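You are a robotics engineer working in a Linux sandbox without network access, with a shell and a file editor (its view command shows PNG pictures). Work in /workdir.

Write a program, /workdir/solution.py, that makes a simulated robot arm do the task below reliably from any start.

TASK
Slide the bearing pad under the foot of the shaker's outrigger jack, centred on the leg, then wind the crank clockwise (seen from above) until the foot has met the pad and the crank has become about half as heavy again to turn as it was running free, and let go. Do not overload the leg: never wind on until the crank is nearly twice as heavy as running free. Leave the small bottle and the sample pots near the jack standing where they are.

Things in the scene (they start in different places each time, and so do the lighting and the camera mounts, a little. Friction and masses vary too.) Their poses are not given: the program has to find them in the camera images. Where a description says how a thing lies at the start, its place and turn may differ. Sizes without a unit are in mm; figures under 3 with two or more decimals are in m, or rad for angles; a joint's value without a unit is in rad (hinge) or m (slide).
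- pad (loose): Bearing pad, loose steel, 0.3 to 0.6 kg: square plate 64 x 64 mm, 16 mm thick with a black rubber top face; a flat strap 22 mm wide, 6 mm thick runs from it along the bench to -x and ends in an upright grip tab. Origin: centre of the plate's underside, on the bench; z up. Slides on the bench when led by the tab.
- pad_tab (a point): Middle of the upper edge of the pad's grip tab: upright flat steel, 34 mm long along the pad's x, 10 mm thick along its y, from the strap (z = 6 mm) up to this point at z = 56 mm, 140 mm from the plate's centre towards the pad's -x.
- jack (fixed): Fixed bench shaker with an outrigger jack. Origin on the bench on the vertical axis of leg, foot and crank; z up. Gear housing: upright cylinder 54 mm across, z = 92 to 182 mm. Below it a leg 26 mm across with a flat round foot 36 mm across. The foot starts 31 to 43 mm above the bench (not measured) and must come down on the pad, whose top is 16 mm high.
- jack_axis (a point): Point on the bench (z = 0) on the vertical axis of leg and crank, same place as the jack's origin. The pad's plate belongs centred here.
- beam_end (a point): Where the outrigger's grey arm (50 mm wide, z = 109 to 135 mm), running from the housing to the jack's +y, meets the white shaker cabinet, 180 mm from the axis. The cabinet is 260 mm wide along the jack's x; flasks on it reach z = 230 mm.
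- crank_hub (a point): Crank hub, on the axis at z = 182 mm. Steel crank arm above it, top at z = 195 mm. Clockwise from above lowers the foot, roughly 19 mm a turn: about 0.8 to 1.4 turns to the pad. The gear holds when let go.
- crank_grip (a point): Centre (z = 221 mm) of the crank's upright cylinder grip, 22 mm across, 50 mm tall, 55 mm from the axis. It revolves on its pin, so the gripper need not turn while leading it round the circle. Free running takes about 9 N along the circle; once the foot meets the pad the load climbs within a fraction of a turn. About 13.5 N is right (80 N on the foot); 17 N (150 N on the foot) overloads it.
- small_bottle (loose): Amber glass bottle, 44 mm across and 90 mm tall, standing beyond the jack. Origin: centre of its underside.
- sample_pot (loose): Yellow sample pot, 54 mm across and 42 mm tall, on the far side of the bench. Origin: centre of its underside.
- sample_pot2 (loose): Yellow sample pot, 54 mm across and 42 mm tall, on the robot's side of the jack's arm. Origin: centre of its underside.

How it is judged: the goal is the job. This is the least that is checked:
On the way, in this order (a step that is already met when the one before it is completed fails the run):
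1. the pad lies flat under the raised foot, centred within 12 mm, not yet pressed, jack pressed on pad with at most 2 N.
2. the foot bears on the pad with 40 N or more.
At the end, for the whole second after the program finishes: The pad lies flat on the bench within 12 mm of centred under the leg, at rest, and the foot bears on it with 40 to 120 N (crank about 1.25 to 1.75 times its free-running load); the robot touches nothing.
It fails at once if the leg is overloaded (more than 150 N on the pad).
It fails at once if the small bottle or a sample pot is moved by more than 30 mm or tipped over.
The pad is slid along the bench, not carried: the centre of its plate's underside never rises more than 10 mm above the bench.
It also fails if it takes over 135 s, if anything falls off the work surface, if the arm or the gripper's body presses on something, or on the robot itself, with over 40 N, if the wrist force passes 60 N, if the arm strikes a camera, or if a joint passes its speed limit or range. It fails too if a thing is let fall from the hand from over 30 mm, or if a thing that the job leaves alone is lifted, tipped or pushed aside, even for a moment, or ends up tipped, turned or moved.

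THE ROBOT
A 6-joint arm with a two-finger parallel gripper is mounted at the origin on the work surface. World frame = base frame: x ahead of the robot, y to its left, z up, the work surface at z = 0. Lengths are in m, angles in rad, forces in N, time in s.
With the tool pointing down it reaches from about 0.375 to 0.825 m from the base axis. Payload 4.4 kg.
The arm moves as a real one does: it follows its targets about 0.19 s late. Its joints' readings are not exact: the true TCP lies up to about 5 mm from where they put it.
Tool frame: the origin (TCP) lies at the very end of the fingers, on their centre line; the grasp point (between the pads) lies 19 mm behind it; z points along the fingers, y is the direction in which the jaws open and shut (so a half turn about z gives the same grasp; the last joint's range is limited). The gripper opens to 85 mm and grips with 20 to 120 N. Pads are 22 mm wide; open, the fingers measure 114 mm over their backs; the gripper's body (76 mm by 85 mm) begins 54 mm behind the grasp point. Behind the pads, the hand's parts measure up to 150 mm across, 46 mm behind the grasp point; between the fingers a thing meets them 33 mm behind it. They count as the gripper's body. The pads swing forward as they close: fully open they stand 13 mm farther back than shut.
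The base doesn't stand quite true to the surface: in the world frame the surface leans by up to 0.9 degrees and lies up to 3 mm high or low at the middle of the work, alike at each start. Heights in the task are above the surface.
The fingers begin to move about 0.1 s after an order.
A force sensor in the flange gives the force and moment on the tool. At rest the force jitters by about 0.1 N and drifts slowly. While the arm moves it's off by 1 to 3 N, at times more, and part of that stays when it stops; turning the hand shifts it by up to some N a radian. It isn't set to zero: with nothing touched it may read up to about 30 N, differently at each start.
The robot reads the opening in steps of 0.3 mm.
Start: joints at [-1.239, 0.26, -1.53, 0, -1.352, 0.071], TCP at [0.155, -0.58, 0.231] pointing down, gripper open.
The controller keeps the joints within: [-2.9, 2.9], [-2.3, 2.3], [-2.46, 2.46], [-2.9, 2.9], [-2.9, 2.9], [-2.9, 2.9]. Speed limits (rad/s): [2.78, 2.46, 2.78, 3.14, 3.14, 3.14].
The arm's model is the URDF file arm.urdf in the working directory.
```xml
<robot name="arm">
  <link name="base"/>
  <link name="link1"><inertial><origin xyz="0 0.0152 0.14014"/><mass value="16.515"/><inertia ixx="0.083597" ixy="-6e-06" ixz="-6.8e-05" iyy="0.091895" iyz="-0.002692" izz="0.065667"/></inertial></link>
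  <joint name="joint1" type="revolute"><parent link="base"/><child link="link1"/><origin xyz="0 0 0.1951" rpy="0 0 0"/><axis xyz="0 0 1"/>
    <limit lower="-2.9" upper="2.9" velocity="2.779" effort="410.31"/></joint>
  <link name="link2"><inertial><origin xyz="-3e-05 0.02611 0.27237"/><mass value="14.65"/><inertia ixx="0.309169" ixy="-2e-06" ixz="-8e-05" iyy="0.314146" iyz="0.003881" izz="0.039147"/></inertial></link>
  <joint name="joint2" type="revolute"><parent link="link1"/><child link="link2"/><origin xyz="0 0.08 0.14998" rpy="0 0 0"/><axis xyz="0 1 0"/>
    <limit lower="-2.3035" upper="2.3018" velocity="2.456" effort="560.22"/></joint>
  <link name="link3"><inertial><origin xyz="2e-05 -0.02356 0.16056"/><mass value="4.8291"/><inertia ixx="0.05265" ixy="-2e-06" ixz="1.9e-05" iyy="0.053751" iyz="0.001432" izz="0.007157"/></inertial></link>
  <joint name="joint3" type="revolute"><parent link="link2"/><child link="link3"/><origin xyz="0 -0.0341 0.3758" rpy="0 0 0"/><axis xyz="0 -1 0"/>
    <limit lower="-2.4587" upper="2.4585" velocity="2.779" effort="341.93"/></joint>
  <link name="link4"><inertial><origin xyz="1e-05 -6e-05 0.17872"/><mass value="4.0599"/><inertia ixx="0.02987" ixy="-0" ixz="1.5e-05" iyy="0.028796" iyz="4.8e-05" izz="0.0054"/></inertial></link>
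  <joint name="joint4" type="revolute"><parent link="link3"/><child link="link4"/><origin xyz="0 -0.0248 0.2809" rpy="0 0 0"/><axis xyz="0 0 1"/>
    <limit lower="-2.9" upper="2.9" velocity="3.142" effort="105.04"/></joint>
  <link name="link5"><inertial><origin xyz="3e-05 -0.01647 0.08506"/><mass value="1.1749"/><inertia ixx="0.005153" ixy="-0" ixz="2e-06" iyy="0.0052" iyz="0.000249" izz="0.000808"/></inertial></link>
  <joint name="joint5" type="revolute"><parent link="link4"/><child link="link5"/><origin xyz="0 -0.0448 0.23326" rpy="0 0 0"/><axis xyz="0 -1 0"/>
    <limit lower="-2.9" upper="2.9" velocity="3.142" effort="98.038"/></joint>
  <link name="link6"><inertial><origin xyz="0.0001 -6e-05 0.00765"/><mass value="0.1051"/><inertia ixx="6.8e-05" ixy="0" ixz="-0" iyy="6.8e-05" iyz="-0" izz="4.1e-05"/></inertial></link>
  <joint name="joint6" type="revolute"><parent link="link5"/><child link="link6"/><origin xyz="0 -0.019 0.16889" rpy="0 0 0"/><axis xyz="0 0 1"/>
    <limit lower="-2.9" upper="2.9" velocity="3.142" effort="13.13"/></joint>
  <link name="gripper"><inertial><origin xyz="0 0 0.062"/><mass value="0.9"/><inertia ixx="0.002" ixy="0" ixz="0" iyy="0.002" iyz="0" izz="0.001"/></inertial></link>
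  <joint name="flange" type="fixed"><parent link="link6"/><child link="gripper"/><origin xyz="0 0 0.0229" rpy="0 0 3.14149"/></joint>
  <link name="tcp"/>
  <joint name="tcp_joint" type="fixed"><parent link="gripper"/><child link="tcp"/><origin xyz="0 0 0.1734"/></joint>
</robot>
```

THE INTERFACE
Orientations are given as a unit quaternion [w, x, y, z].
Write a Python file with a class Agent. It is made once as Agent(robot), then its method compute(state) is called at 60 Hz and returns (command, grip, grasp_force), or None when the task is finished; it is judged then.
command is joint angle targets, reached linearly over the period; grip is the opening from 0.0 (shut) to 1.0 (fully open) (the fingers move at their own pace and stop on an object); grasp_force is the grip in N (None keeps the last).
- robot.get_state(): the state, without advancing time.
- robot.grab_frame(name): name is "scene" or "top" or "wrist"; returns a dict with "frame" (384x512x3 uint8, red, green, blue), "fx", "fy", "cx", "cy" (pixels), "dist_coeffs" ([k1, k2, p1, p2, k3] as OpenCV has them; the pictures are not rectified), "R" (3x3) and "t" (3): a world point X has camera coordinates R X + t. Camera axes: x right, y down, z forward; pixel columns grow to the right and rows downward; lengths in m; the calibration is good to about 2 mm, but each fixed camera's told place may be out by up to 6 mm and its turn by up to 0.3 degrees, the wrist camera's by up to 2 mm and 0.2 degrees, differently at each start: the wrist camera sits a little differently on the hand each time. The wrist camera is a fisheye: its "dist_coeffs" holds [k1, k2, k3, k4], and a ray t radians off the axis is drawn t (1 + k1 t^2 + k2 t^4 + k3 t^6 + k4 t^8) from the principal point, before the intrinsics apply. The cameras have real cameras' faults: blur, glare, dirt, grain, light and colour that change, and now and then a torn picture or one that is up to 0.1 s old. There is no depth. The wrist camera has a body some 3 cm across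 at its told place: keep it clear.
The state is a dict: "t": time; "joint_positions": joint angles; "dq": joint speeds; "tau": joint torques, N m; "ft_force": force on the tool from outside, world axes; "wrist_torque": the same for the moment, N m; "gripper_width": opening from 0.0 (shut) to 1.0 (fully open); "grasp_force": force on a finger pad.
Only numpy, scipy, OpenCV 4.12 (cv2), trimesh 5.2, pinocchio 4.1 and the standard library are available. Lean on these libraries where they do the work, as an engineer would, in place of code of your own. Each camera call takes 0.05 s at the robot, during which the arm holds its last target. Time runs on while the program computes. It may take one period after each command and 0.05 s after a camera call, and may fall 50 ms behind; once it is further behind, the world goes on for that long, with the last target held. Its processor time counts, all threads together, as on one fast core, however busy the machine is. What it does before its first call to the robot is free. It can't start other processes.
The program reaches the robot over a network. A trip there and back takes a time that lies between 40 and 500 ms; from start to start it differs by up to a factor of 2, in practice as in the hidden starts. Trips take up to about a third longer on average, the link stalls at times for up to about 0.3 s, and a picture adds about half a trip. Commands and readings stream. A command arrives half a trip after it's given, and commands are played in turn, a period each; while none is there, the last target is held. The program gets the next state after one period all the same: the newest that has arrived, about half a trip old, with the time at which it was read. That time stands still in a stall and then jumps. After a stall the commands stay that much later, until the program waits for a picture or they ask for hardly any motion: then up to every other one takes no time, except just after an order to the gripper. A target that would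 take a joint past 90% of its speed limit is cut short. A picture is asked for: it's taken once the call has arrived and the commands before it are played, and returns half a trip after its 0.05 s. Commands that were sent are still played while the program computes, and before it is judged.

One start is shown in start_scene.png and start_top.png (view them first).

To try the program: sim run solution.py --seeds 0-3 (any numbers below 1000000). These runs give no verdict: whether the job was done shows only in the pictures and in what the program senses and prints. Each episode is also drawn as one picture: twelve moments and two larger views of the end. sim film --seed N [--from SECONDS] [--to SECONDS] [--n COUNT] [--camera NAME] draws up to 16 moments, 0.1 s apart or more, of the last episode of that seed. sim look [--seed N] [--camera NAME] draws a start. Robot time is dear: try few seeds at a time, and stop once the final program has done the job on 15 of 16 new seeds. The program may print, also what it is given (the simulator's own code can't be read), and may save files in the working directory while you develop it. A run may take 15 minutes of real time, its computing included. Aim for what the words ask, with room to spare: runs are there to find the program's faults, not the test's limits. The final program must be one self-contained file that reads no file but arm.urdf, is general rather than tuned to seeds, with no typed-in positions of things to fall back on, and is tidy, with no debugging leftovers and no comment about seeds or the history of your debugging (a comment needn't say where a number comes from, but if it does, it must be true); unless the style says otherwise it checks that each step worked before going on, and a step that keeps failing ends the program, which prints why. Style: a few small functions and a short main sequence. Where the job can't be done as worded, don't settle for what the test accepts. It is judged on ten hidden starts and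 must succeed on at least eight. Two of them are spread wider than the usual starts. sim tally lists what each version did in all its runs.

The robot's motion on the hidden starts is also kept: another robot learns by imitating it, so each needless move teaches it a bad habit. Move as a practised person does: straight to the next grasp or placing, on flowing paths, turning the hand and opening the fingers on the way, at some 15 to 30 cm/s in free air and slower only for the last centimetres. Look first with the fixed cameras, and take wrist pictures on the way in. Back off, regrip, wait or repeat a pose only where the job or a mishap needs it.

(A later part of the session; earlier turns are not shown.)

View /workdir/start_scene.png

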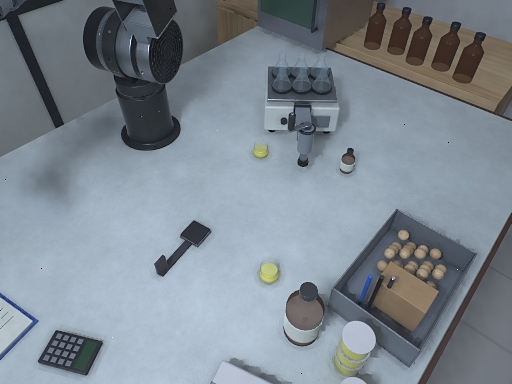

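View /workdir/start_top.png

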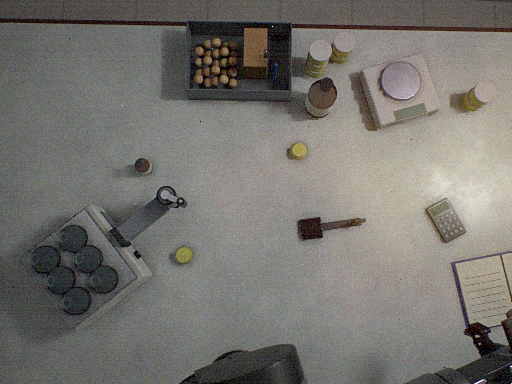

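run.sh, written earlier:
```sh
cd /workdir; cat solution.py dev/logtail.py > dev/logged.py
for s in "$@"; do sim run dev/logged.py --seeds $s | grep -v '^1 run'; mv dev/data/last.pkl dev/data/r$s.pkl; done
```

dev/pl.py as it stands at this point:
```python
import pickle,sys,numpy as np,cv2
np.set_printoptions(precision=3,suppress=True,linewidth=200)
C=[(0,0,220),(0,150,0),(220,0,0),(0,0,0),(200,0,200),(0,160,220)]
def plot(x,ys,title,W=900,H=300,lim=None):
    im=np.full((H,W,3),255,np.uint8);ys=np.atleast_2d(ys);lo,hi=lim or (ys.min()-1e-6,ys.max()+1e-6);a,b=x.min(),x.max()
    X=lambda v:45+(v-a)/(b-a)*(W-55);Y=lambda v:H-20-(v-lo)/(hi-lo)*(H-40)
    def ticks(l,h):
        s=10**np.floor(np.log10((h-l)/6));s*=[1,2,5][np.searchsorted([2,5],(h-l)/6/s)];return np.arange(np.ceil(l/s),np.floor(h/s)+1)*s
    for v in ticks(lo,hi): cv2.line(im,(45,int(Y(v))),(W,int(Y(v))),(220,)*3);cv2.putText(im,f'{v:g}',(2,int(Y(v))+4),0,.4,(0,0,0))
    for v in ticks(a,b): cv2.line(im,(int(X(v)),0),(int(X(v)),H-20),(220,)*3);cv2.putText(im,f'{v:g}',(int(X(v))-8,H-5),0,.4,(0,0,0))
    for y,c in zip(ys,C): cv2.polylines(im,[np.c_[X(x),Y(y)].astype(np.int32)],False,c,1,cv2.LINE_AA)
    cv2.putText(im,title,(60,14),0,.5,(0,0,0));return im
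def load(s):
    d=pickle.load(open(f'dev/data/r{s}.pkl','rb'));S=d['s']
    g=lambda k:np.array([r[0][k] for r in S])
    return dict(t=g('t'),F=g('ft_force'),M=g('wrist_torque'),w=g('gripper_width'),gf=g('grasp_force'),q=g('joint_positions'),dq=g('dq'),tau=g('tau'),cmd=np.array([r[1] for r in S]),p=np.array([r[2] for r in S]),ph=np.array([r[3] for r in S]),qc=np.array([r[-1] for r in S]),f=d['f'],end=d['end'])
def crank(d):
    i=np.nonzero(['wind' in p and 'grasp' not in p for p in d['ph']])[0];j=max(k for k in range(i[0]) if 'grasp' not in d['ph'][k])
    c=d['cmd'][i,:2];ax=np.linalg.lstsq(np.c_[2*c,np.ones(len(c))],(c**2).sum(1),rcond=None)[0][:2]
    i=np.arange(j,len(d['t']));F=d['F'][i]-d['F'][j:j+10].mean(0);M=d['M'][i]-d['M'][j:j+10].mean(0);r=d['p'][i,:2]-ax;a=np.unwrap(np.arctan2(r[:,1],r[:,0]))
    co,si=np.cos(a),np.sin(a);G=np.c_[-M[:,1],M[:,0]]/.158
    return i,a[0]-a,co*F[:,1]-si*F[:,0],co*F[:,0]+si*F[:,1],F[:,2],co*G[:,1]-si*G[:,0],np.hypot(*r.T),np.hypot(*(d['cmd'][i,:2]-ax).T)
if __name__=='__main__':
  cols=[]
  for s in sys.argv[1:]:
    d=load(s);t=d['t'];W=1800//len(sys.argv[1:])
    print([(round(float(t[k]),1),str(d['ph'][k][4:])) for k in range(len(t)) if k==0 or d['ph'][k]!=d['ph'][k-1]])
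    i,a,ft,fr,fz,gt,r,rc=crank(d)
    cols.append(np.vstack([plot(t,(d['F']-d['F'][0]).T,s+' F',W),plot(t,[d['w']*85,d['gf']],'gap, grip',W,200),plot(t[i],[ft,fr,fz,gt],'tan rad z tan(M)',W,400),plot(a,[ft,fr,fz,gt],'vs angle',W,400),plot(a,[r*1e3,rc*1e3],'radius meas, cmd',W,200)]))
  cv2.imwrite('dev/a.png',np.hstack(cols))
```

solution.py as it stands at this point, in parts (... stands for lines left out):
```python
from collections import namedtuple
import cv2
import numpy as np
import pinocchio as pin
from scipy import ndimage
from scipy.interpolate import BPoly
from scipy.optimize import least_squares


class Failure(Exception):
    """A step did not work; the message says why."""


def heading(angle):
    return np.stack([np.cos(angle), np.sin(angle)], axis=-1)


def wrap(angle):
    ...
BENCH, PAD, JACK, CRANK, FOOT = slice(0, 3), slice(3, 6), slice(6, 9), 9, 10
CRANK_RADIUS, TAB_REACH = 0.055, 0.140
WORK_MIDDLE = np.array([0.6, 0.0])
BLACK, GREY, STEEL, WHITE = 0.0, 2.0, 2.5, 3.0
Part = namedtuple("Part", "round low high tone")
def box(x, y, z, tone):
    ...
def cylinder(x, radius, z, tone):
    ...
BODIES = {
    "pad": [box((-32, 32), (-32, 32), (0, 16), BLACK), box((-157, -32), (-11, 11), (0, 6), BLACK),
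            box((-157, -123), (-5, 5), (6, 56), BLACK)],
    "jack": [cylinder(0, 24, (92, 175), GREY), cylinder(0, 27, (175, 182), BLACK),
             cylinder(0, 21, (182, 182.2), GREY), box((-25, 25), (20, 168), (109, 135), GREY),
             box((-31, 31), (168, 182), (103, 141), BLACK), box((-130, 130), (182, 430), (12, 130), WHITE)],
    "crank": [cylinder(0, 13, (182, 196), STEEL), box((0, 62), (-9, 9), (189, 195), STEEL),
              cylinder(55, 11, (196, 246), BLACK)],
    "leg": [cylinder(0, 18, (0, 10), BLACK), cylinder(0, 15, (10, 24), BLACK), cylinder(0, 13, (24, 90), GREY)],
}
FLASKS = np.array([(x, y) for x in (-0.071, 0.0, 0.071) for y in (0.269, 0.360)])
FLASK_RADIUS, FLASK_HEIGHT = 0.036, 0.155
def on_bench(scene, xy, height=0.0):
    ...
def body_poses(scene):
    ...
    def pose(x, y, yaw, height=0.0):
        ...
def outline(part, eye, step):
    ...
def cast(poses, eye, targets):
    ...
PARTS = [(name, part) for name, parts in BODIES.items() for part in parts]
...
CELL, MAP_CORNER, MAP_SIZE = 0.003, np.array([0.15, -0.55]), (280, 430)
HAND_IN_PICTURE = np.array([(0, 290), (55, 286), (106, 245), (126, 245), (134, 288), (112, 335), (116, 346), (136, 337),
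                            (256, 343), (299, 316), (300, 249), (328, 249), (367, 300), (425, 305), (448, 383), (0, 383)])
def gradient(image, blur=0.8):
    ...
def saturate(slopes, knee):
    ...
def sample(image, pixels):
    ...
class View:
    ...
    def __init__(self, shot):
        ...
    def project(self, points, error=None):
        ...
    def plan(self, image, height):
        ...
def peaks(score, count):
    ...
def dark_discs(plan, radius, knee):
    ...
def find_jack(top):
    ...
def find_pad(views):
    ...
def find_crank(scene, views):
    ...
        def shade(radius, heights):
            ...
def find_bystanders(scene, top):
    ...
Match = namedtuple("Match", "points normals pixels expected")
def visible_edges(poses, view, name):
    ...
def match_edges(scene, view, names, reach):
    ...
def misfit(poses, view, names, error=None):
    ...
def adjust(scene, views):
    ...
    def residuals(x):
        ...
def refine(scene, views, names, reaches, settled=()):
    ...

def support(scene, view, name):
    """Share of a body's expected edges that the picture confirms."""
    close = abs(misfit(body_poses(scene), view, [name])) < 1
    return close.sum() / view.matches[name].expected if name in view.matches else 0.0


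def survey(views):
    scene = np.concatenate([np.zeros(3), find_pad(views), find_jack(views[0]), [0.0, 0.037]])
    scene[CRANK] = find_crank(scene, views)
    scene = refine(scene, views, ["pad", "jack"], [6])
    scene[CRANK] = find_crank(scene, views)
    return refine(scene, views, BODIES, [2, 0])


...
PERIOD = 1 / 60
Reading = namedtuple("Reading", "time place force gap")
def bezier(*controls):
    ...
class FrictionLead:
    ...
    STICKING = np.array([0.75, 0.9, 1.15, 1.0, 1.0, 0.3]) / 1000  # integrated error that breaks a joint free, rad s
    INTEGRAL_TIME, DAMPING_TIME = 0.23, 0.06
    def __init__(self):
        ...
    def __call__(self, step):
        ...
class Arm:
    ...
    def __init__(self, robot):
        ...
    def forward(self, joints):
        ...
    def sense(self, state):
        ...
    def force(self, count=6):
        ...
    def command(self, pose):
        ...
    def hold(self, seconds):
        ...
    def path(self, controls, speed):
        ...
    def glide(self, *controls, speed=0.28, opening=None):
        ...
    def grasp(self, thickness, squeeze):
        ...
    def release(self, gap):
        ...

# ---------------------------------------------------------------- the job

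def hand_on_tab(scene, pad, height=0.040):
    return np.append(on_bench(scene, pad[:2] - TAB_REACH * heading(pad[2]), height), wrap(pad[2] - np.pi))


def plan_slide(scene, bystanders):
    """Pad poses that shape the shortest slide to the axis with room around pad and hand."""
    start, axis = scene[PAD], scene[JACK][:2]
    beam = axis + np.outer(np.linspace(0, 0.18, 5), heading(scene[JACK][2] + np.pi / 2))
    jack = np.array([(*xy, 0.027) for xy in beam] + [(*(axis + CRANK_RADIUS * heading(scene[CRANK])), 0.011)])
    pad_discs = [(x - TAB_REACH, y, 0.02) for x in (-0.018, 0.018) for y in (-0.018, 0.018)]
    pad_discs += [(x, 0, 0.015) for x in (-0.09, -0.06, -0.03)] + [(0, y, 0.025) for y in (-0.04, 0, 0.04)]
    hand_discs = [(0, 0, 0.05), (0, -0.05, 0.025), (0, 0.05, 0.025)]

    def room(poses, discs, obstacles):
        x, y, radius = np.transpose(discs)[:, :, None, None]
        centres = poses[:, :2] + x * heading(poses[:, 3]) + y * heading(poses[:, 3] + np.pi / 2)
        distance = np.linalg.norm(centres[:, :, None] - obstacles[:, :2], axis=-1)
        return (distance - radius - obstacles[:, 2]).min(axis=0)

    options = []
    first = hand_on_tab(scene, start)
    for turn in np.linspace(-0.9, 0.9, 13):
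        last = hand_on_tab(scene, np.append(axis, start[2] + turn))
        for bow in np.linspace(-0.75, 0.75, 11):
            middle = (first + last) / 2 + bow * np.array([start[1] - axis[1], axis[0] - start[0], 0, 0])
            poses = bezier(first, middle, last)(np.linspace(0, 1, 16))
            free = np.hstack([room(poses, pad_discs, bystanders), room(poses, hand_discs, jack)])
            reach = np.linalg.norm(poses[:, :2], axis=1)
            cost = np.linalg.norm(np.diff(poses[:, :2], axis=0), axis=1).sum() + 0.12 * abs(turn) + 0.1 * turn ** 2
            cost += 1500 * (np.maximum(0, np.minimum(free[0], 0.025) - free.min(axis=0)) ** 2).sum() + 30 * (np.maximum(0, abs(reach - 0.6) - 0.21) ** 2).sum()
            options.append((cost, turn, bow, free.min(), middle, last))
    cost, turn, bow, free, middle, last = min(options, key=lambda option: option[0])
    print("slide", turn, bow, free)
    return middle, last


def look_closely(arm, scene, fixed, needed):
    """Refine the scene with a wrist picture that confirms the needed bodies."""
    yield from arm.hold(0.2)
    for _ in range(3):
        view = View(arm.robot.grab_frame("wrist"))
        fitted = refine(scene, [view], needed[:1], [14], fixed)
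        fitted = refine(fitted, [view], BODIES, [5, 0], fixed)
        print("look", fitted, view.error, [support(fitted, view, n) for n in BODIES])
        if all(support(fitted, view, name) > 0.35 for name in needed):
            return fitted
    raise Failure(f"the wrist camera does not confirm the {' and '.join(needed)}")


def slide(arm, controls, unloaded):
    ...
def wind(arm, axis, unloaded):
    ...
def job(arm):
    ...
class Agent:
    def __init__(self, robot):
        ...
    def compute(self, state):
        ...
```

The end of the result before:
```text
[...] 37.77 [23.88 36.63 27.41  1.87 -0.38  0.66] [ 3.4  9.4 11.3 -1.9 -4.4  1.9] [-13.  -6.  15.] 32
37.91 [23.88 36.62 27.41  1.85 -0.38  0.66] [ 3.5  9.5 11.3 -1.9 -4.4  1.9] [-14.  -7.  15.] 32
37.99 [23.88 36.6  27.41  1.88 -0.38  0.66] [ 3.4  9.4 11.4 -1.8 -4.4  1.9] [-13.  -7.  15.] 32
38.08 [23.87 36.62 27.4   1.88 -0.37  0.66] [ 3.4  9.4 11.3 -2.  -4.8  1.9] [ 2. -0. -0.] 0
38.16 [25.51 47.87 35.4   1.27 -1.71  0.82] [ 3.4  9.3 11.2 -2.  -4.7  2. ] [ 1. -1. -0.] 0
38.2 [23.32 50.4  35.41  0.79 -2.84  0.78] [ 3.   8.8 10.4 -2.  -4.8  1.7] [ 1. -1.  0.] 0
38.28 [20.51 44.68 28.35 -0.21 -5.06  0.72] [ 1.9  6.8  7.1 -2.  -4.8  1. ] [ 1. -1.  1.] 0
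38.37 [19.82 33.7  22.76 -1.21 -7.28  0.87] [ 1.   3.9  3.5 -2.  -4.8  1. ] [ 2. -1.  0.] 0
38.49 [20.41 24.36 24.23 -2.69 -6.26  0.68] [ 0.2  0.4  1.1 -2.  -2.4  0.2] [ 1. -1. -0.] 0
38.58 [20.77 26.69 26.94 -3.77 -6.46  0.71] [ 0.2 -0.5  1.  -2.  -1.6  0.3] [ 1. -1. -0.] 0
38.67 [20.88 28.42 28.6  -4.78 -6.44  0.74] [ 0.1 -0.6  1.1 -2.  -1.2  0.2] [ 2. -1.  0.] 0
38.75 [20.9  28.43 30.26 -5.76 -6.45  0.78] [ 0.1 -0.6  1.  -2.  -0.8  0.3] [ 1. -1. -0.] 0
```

```bash
cd /workdir; python - <<'E'
s=open('solution.py').read()
s=s[:s.index("def survey(views):")]+'''class Eyes:
    """Keeps the best estimate of the scene and the views that it rests on."""

    def __init__(self, robot):
        self.robot, self.scene, self.views = robot, None, []

    def survey(self):
        """Find pad and jack with the two fixed cameras."""
        for _ in range(TRIES):
            views = [View(self.robot.grab_frame(name)) for name in ("top", "scene")]
            scene = np.concatenate([np.zeros(3), find_pad(views), find_jack(views[0]), [0.0, 0.037]])
            scene[CRANK] = find_crank(scene, views)
            scene = refine(scene, views, ["pad", "jack"], [6])
            scene[CRANK] = find_crank(scene, views)
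            self.scene, self.views = refine(scene, views, BODIES, [2, 0]), views
            shares = np.array([[support(self.scene, view, name) for view in views] for name in ("pad", "jack", "crank")])
            if shares.mean(axis=1).min() > 0.3 and shares.mean(axis=0).min() > 0.45:
                return
        raise Failure("the fixed cameras do not show the pad and the jack")

    def look(self, *needed):
        """Refine the scene with a wrist picture that confirms the needed bodies."""
        for _ in range(TRIES):
            view = View(self.robot.grab_frame("wrist"))
            scene = refine(self.scene, [view], needed, [14], self.views)
            scene = refine(scene, [view], BODIES, [4, 0], self.views)
            if all(support(scene, view, name) > 0.3 for name in needed):
                self.scene, self.views = scene, [*self.views, view]
                return
        raise Failure(f"the wrist camera does not confirm the {', '.join(needed)}")

    def moved(self, name, entries, values):
        """Note where the hand has taken a body; earlier pictures of it no longer count."""
        self.scene[entries] = values
        for view in self.views:
            view.matches.pop(name, None)


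# ---------------------------------------------------------------- arm

PERIOD = 1 / 60
FULL_GAP = 0.085
UP, NOSE_DOWN = np.array([0, 0, 1.0, 0, 0]), np.array([0, 0, 0, 0, -1.0])
Reading = namedtuple("Reading", "time place force gap")


def bezier(*controls):
    return BPoly(np.array(controls)[:, None], [0, 1])


def ease(share):
    return np.sin(np.pi / 2 * np.clip(share, 0, 1)) ** 2


class FrictionLead:
    """Offsets to the joint targets that carry each servo through its friction when it reverses.

    In free air the servo's integrator takes the offset over; under a load at the tool it does not.
    """

    FRICTION = np.array([3.5, 4.2, 5.4, 4.8, 4.8, 1.6]) / 1000  # servo error that balances it, rad
    INTEGRAL_TIME, RISE_TIME = 0.22, 0.06

    def __init__(self):
        self.direction, self.taken_over, self.offset = np.zeros((3, 6))
        self.loaded = False

    def __call__(self, step):
        self.direction = np.clip(self.direction + step / 4e-5, -1, 1)
        self.offset += (self.FRICTION * self.direction - self.taken_over - self.offset) * PERIOD / self.RISE_TIME
        if not self.loaded:
            self.taken_over += self.offset * PERIOD / self.INTEGRAL_TIME
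        return self.offset


class Arm:
    """Streams hand poses (x, y, z, yaw, pitch; fingers down). Its motions are generators of commands."""

    def __init__(self):
        self.model = pin.buildModelFromUrdf("arm.urdf")
        self.data, self.tcp = self.model.createData(), self.model.getFrameId("tcp")
        self.joints = self.pose = self.reading = None
        self.gap, self.readings, self.lead = FULL_GAP, [], FrictionLead()
        self.unloaded = np.zeros(3)

    def forward(self, joints):
        pin.framesForwardKinematics(self.model, self.data, joints)
        return self.data.oMf[self.tcp]

    def sense(self, state):
        joints = np.array(state["joint_positions"])
        hand = self.forward(joints)
        if self.pose is None:
            self.joints, self.unloaded = joints, np.array(state["ft_force"])
            self.pose = np.append(hand.translation, pin.rpy.matrixToRpy(hand.rotation)[[2, 1]])
        if self.reading is None or state["t"] > self.reading.time:
            self.reading = Reading(state["t"], hand.translation.copy(), np.array(state["ft_force"]),
                                   FULL_GAP * state["gripper_width"])
            self.readings.append(self.reading)

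    def force(self):
        return np.mean([reading.force for reading in self.readings[-3:]], axis=0) - self.unloaded

    def command(self, pose):
        goal = pin.SE3(pin.rpy.rpyToMatrix(np.pi, pose[4], pose[3]), np.array(pose[:3]))
        joints = self.joints
        for _ in range(3):
            error = pin.log6(self.forward(joints).actInv(goal)).vector
            joints = joints + np.linalg.solve(pin.computeFrameJacobian(self.model, self.data, joints, self.tcp), error)
        if np.linalg.norm(error) > 1e-3 or (abs(joints) > self.model.upperPositionLimit - 0.03).any():
            raise Failure("the path leaves the arm's reach")
        offset = self.lead(joints - self.joints)
        self.pose, self.joints = np.array(pose), joints
        return joints + offset, self.gap / FULL_GAP, GRIP_FORCE

    def hold(self, seconds):
        for _ in range(round(seconds / PERIOD)):
            yield self.command(self.pose)

    def glide(self, *controls, speed=0.28, gap=None, limit=25.0):
        """Follow a Bezier curve from here with a soft arrival, bringing the fingers to a gap on the way."""
        curve, knots = bezier(self.pose, *controls), np.linspace(0, 1, 100)
        steps = np.linalg.norm(np.diff(curve(knots), axis=0) * [1, 1, 1, 0.15, 0.15], axis=1)
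        length = np.append(0, np.cumsum(steps))
        times = np.arange(PERIOD, 0.7 + length[-1] / speed, PERIOD)
        progress = np.cumsum(ease(times / 0.5) * ease(times[::-1] / 0.8))
        progress /= progress[-1]
        poses = curve(np.interp(progress * length[-1], length, knots))
        gaps = np.interp(times / times[-1], [0.15, 0.65], [self.gap, gap or self.gap])
        limit += np.linalg.norm(self.force())
        for pose, self.gap in zip(poses, gaps):
            if np.linalg.norm(self.force()) > limit:
                raise Failure("the hand met an obstacle")
            yield self.command(pose)

    def grasp(self, thickness, creep):
        """Shut the fingers on a thing, halfway through a small creep that takes up the joints' friction."""
        start, gap = self.pose, self.gap
        for share in np.linspace(0, 1, round(1.0 / PERIOD)):
            self.gap = np.interp(share, [0, 0.58], [gap, thickness], right=0.0)
            yield self.command(start + share * creep)
        for _ in range(round(2.0 / PERIOD)):
            gaps = [reading.gap for reading in self.readings[-5:]]
            if gaps[-1] < thickness + 0.004 and np.ptp(gaps) < 0.0005:
                break
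            yield self.command(self.pose)
        if abs(self.reading.gap - thickness) > 0.004:
            raise Failure(f"the fingers shut to {1000 * self.reading.gap:.0f} mm, not {1000 * thickness:.0f} mm")
        self.unloaded = np.mean([r.force for r in self.readings[-300:] if r.gap > thickness + 0.008][-15:], axis=0)

    def release(self):
        self.gap, self.lead.loaded = min(FULL_GAP, self.reading.gap + 0.028), False
        yield from self.hold(0.25)


# ---------------------------------------------------------------- placing the pad

def hand_on_tab(scene, pad, height=TAB_GRASP):
    """Hand pose over the tab, with the camera on the side away from the plate."""
    return np.append(on_bench(scene, pad[:2] - TAB_REACH * heading(pad[2]), height), [wrap(pad[2] - np.pi), 0.0])


'''+s[s.index("def plan_slide"):s.index("def look_closely")]+'''def slide_pad(arm, eyes):
    """Lead the pad to the axis, its tab eased up a little and its plate tipped onto the bench.

    The arm is too stiff to bear straight down on the tab; through the long strap the contact is soft.
    """
    above = hand_on_tab(eyes.scene, eyes.scene[PAD], 0.15) - 0.06 * NOSE_DOWN
    yield from arm.glide(above + max(0.0, arm.pose[2] - above[2]) * UP, above, gap=FULL_GAP)
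    yield from arm.hold(SETTLE)
    eyes.look("pad")
    middle, last = plan_slide(eyes.scene, find_bystanders(eyes.scene, eyes.views[0]))
    tab = hand_on_tab(eyes.scene, eyes.scene[PAD]) - 0.003 * UP - 0.06 * NOSE_DOWN
    yield from arm.glide(tab + 0.07 * UP, tab, speed=0.2, gap=0.036)
    yield from arm.grasp(0.010, 0.006 * UP + 0.035 * NOSE_DOWN)
    try:
        yield from arm.glide(middle + 0.0035 * UP, last + 0.002 * UP, speed=0.15, limit=35.0)
    finally:
        eyes.moved("pad", PAD, [*(arm.pose[:2] - TAB_REACH * heading(arm.pose[3])), arm.pose[3] + np.pi])
    yield from arm.hold(SETTLE)
    yield from arm.release()


def view_jack(arm, eyes):
    """Rise to just short of the crank's grip, where one picture shows crank, housing and pad."""
    scene, back = eyes.scene, heading(arm.pose[3])
    spoke = CRANK_RADIUS * heading(scene[CRANK])
    place = on_bench(scene, scene[JACK][:2] + 0.5 * spoke + (0.025 + 0.3 * spoke @ back) * back, 0.28)
    rise = max(0.0, place[2] - arm.pose[2]) * UP
    yield from arm.glide(arm.pose + 0.9 * rise, arm.pose + 1.1 * rise, [*place, arm.pose[3], 0.0], gap=FULL_GAP)
    yield from arm.hold(SETTLE)
    eyes.look("jack", "crank", "pad")


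def place_pad(arm, eyes):
    yield from slide_pad(arm, eyes)
    yield from view_jack(arm, eyes)
    miss = np.linalg.norm((eyes.scene[PAD] - eyes.scene[JACK])[:2])
    if miss > 0.007:
        raise Failure(f"the pad lies {1000 * miss:.1f} mm off the leg's axis")
    print(f"The pad lies {1000 * miss:.1f} mm from the leg's axis.")


# ---------------------------------------------------------------- winding the crank

class CrankGauge:
    """Follows the load along the crank's circle and tells how far to wind."""

    SURELY_FREE = 4.4  # rad of winding before the foot can reach the pad
    STEEPEST = 8.0  # N more per rad once it has, with a margin

    def __init__(self, start):
        self.start, self.turned = start, 0.0
        self.samples, self.baseline = [], None

    def follow(self, angle):
        self.turned += wrap(self.start - angle - self.turned)

    def add(self, angle, force):
        self.follow(angle)
        self.samples.append((self.turned, force[:2] @ heading(angle + np.pi / 2)))
        if self.baseline is None and self.turned > self.SURELY_FREE:
            turned, load = np.array([s for s in self.samples if s[0] > 0.3]).T
            terms = np.column_stack([np.ones(len(turned)), heading(turned)])  # free load and sensor offset
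            self.baseline = np.linalg.lstsq(terms, load, rcond=None)[0]

    def latest(self):
        """Mean angle wound and mean load, as a multiple of the free load, over the last moments."""
        if self.baseline is None:
            return self.SURELY_FREE, 1.0
        turned, load = np.mean(self.samples[-18:], axis=0)
        return turned, (load - self.baseline[1:] @ heading(turned)) / self.baseline[0]

    def goal(self):
        """How far the crank can be wound without passing the wanted load, however late the readings are."""
        turned, ratio = self.latest()
        free = FREE_LOAD if self.baseline is None else self.baseline[0]
        return turned + (WANTED_RATIO - max(1.0, ratio)) * free / self.STEEPEST


def hand_on_grip(scene, angle, yaw):
    return np.append(on_bench(scene, scene[JACK][:2] + CRANK_RADIUS * heading(angle), GRIP_GRASP), [yaw, 0.0])


def wind(arm, scene, gauge, wound):
    """Lead the grip round until the load is right, shifting the circle to shed sideways force."""
    axis = on_bench(scene, scene[JACK][:2], GRIP_GRASP)
    shift, rate, seen, deadline = np.zeros(5), 0.0, None, arm.reading.time + 40
    arm.lead.loaded = True
    while gauge.latest()[1] < WANTED_RATIO - 0.03 or rate > 0.05:
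        x, y, _ = arm.reading.place - axis - shift[:3]
        angle, force = np.arctan2(y, x), arm.force()
        if arm.reading is not seen:
            seen = arm.reading
            gauge.add(angle, seen.force - arm.unloaded)
        if seen.gap < 0.017:
            raise Failure("the crank's grip slipped from the fingers")
        if np.linalg.norm(force) > 48 or seen.time > deadline:
            raise Failure("the crank binds")
        if gauge.turned > 3.6 * np.pi:
            raise Failure("the crank does not get heavier")
        shift[:3] += 4e-5 * PERIOD * np.append(force[:2] @ heading(angle) * heading(angle), force[2])
        rate += np.clip(np.clip((gauge.goal() - wound) / 0.3, 0, 1.1) - rate, -3 * PERIOD, 1.2 * PERIOD)
        wound += rate * PERIOD
        yield arm.command(hand_on_grip(scene, gauge.start - wound, arm.pose[3]) + shift)


def load_leg(arm, eyes, gauge):
    if "crank" not in eyes.views[-1].matches:
        yield from view_jack(arm, eyes)
    scene, creep = eyes.scene, 0.05
    gauge.follow(scene[CRANK])
    before, after = (hand_on_grip(scene, scene[CRANK] + turn, arm.pose[3]) for turn in (creep, -creep))
    try:
        yield from arm.glide(before + 0.06 * UP, before + 0.05 * UP, before, speed=0.18, gap=0.048)
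        yield from arm.grasp(0.022, after - before)
        yield from wind(arm, scene, gauge, gauge.turned + creep)
    finally:
        eyes.moved("crank", CRANK, gauge.start - gauge.turned)
    print(f"After {gauge.turned / (2 * np.pi):.2f} turns the crank takes {gauge.latest()[1]:.2f} times "
          f"its free load of {gauge.baseline[0]:.1f} N.")


# ---------------------------------------------------------------- main sequence

def let_go(arm):
    yield from arm.release()
    yield from arm.glide(arm.pose + 0.06 * UP)


def insist(step, arm, *arguments):
    """Run a step; after a mishap let go and try again, a few times at most."""
    for _ in range(TRIES):
        try:
            return (yield from step(arm, *arguments))
        except Failure as mishap:
            print(f"Mishap: {mishap}.")
        yield from let_go(arm)
    raise Failure(f"{step.__name__} failed {TRIES} times")


def job(arm, eyes):
    eyes.survey()
    yield from insist(place_pad, arm, eyes)
    yield from insist(load_leg, arm, eyes, CrankGauge(eyes.scene[CRANK]))
    yield from let_go(arm)


class Agent:
    def __init__(self, robot):
        cv2.setNumThreads(1)
        self.arm, self.eyes = Arm(), Eyes(robot)
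        self.steps = job(self.arm, self.eyes)

    def compute(self, state):
        self.arm.sense(state)
        try:
            return next(self.steps, None)
        except Failure as failure:
            print(f"Stopped: {failure}.")
            return None
'''
s=s.replace("axis[0] - start[0], 0, 0])","axis[0] - start[0], 0, 0, 0])")
s=s.replace('''

class Failure''','''
TRIES = 3
FREE_LOAD, WANTED_RATIO = 9.0, 1.5  # nominal load on the free crank; final load over the measured free one
GRIP_FORCE = 20.0
TAB_GRASP, GRIP_GRASP = 0.038, 0.218  # heights of the fingertips above the bench
SETTLE = 0.25  # time for the arm to catch up with its target


class Failure''',1)
open('solution.py','w').write(s)
E
cat >> dev/logtail.py <<'E'
_look=Eyes.look
def _l(s,*n):
    if len(s.views)==2: print('survey',s.scene)
    _look(s,*n);v=s.views[-1];print('look  ',s.scene,v.error.round(1),np.round([support(s.scene,v,b) for b in BODIES],2))
Eyes.look=_l
E
sed -i "s/j=max(k for k in range(i\[0\]) if 'grasp' not in d\['ph'\]\[k\])/j=max(k for k in range(i[0]) if d['w'][k]>.36)-10/; s/str(d\['ph'\]\[k\]\[4:\])/str(d['ph'][k]).split('\/')[-1]/; s/\[ft,fr,fz,gt\]/[ft,fr,fz]/g" dev/pl.py
bash dev/run.sh 4 2; python dev/pl.py 4 2
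```

View /workdir/dev/a.png

```text
seed 4: ran (31.94 s, 0.62 s of it while the program computed)
  peaks (forces smoothed over 0.04 s; joint_speed as a share of its limit): {'wrist_N': 29.91, 'joint_speed': 0.2}
  printed:
    survey [-0.0049 -0.004  -0.0028  0.516  -0.16    2.233   0.5695  0.0032 -0.3727 -2.5159  0.0344]
    look   [-0.0086 -0.0104 -0.0044  0.5166 -0.162   2.2328  0.569   0.0014 -0.3743 -2.5139  0.0336] [ 0.3  0.6  0.2 -0.1 -0.2  0.4] [0.76 0.   0.   0.  ]
    slide -0.15000000000000002 0.0 0.02998454842927437
    look   [-0.005  -0.0043 -0.0044  0.5721 -0.0034  2.0785  0.5739 -0.0054 -0.3704 -2.5212  0.0337] [-0.  -0.1 -0.2 -0.  -0.5 -0.2] [0.64 0.66 0.76 0.  ]
    The pad lies 2.6 mm from the leg's axis.
    After 1.16 turns the crank takes 1.47 times its free load of 9.3 N.
seed 4 drawn, picture: /workdir/pics/film_22_4.png
seed 2: ran (29.7 s, 0.68 s of it while the program computed)
  peaks (forces smoothed over 0.04 s; joint_speed as a share of its limit): {'wrist_N': 28.22, 'joint_speed': 0.29}
  printed:
    survey [-0.0063 -0.0007 -0.0055  0.5013 -0.3152  1.1528  0.5905  0.0235 -0.3249 -2.4379  0.0366]
    look   [-0.0044 -0.0066 -0.006   0.5012 -0.3173  1.1546  0.5895  0.0212 -0.3263 -2.4403  0.0362] [ 0.1  0.4  0.  -0.1  0.1 -0.2] [0.76 0.   0.   0.  ]
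    slide -1.1102230246251565e-16 0.0 0.032437398608105086
    look   [-0.007  -0.0048  0.0018  0.5868  0.0185  1.1526  0.5918  0.0177 -0.3403 -2.4788  0.0347] [-0.1 -0.5  0.7 -0.3 -0.3 -0. ] [0.7  0.61 0.69 0.  ]
    The pad lies 5.1 mm from the leg's axis.
    After 1.16 turns the crank takes 1.47 times its free load of 9.4 N.
seed 2 drawn, picture: /workdir/pics/film_23_2.png
[(0.0, 'glide'), (4.2, 'hold'), (4.5, 'glide'), (6.7, 'grasp'), (8.2, 'glide'), (9.9, 'hold'), (10.1, 'hold'), (10.3, 'glide'), (12.2, 'hold'), (12.5, 'glide'), (14.5, 'grasp'), (15.8, 'wind'), (28.5, 'hold'), (28.8, 'glide'), (29.7, 'job')]
[(0.0, 'glide'), (3.1, 'hold'), (3.3, 'glide'), (5.1, 'grasp'), (6.4, 'glide'), (9.4, 'hold'), (9.6, 'hold'), (9.9, 'glide'), (11.6, 'hold'), (11.9, 'glide'), (13.6, 'grasp'), (14.7, 'wind'), (26.6, 'hold'), (26.9, 'glide'), (27.8, 'job')]
```

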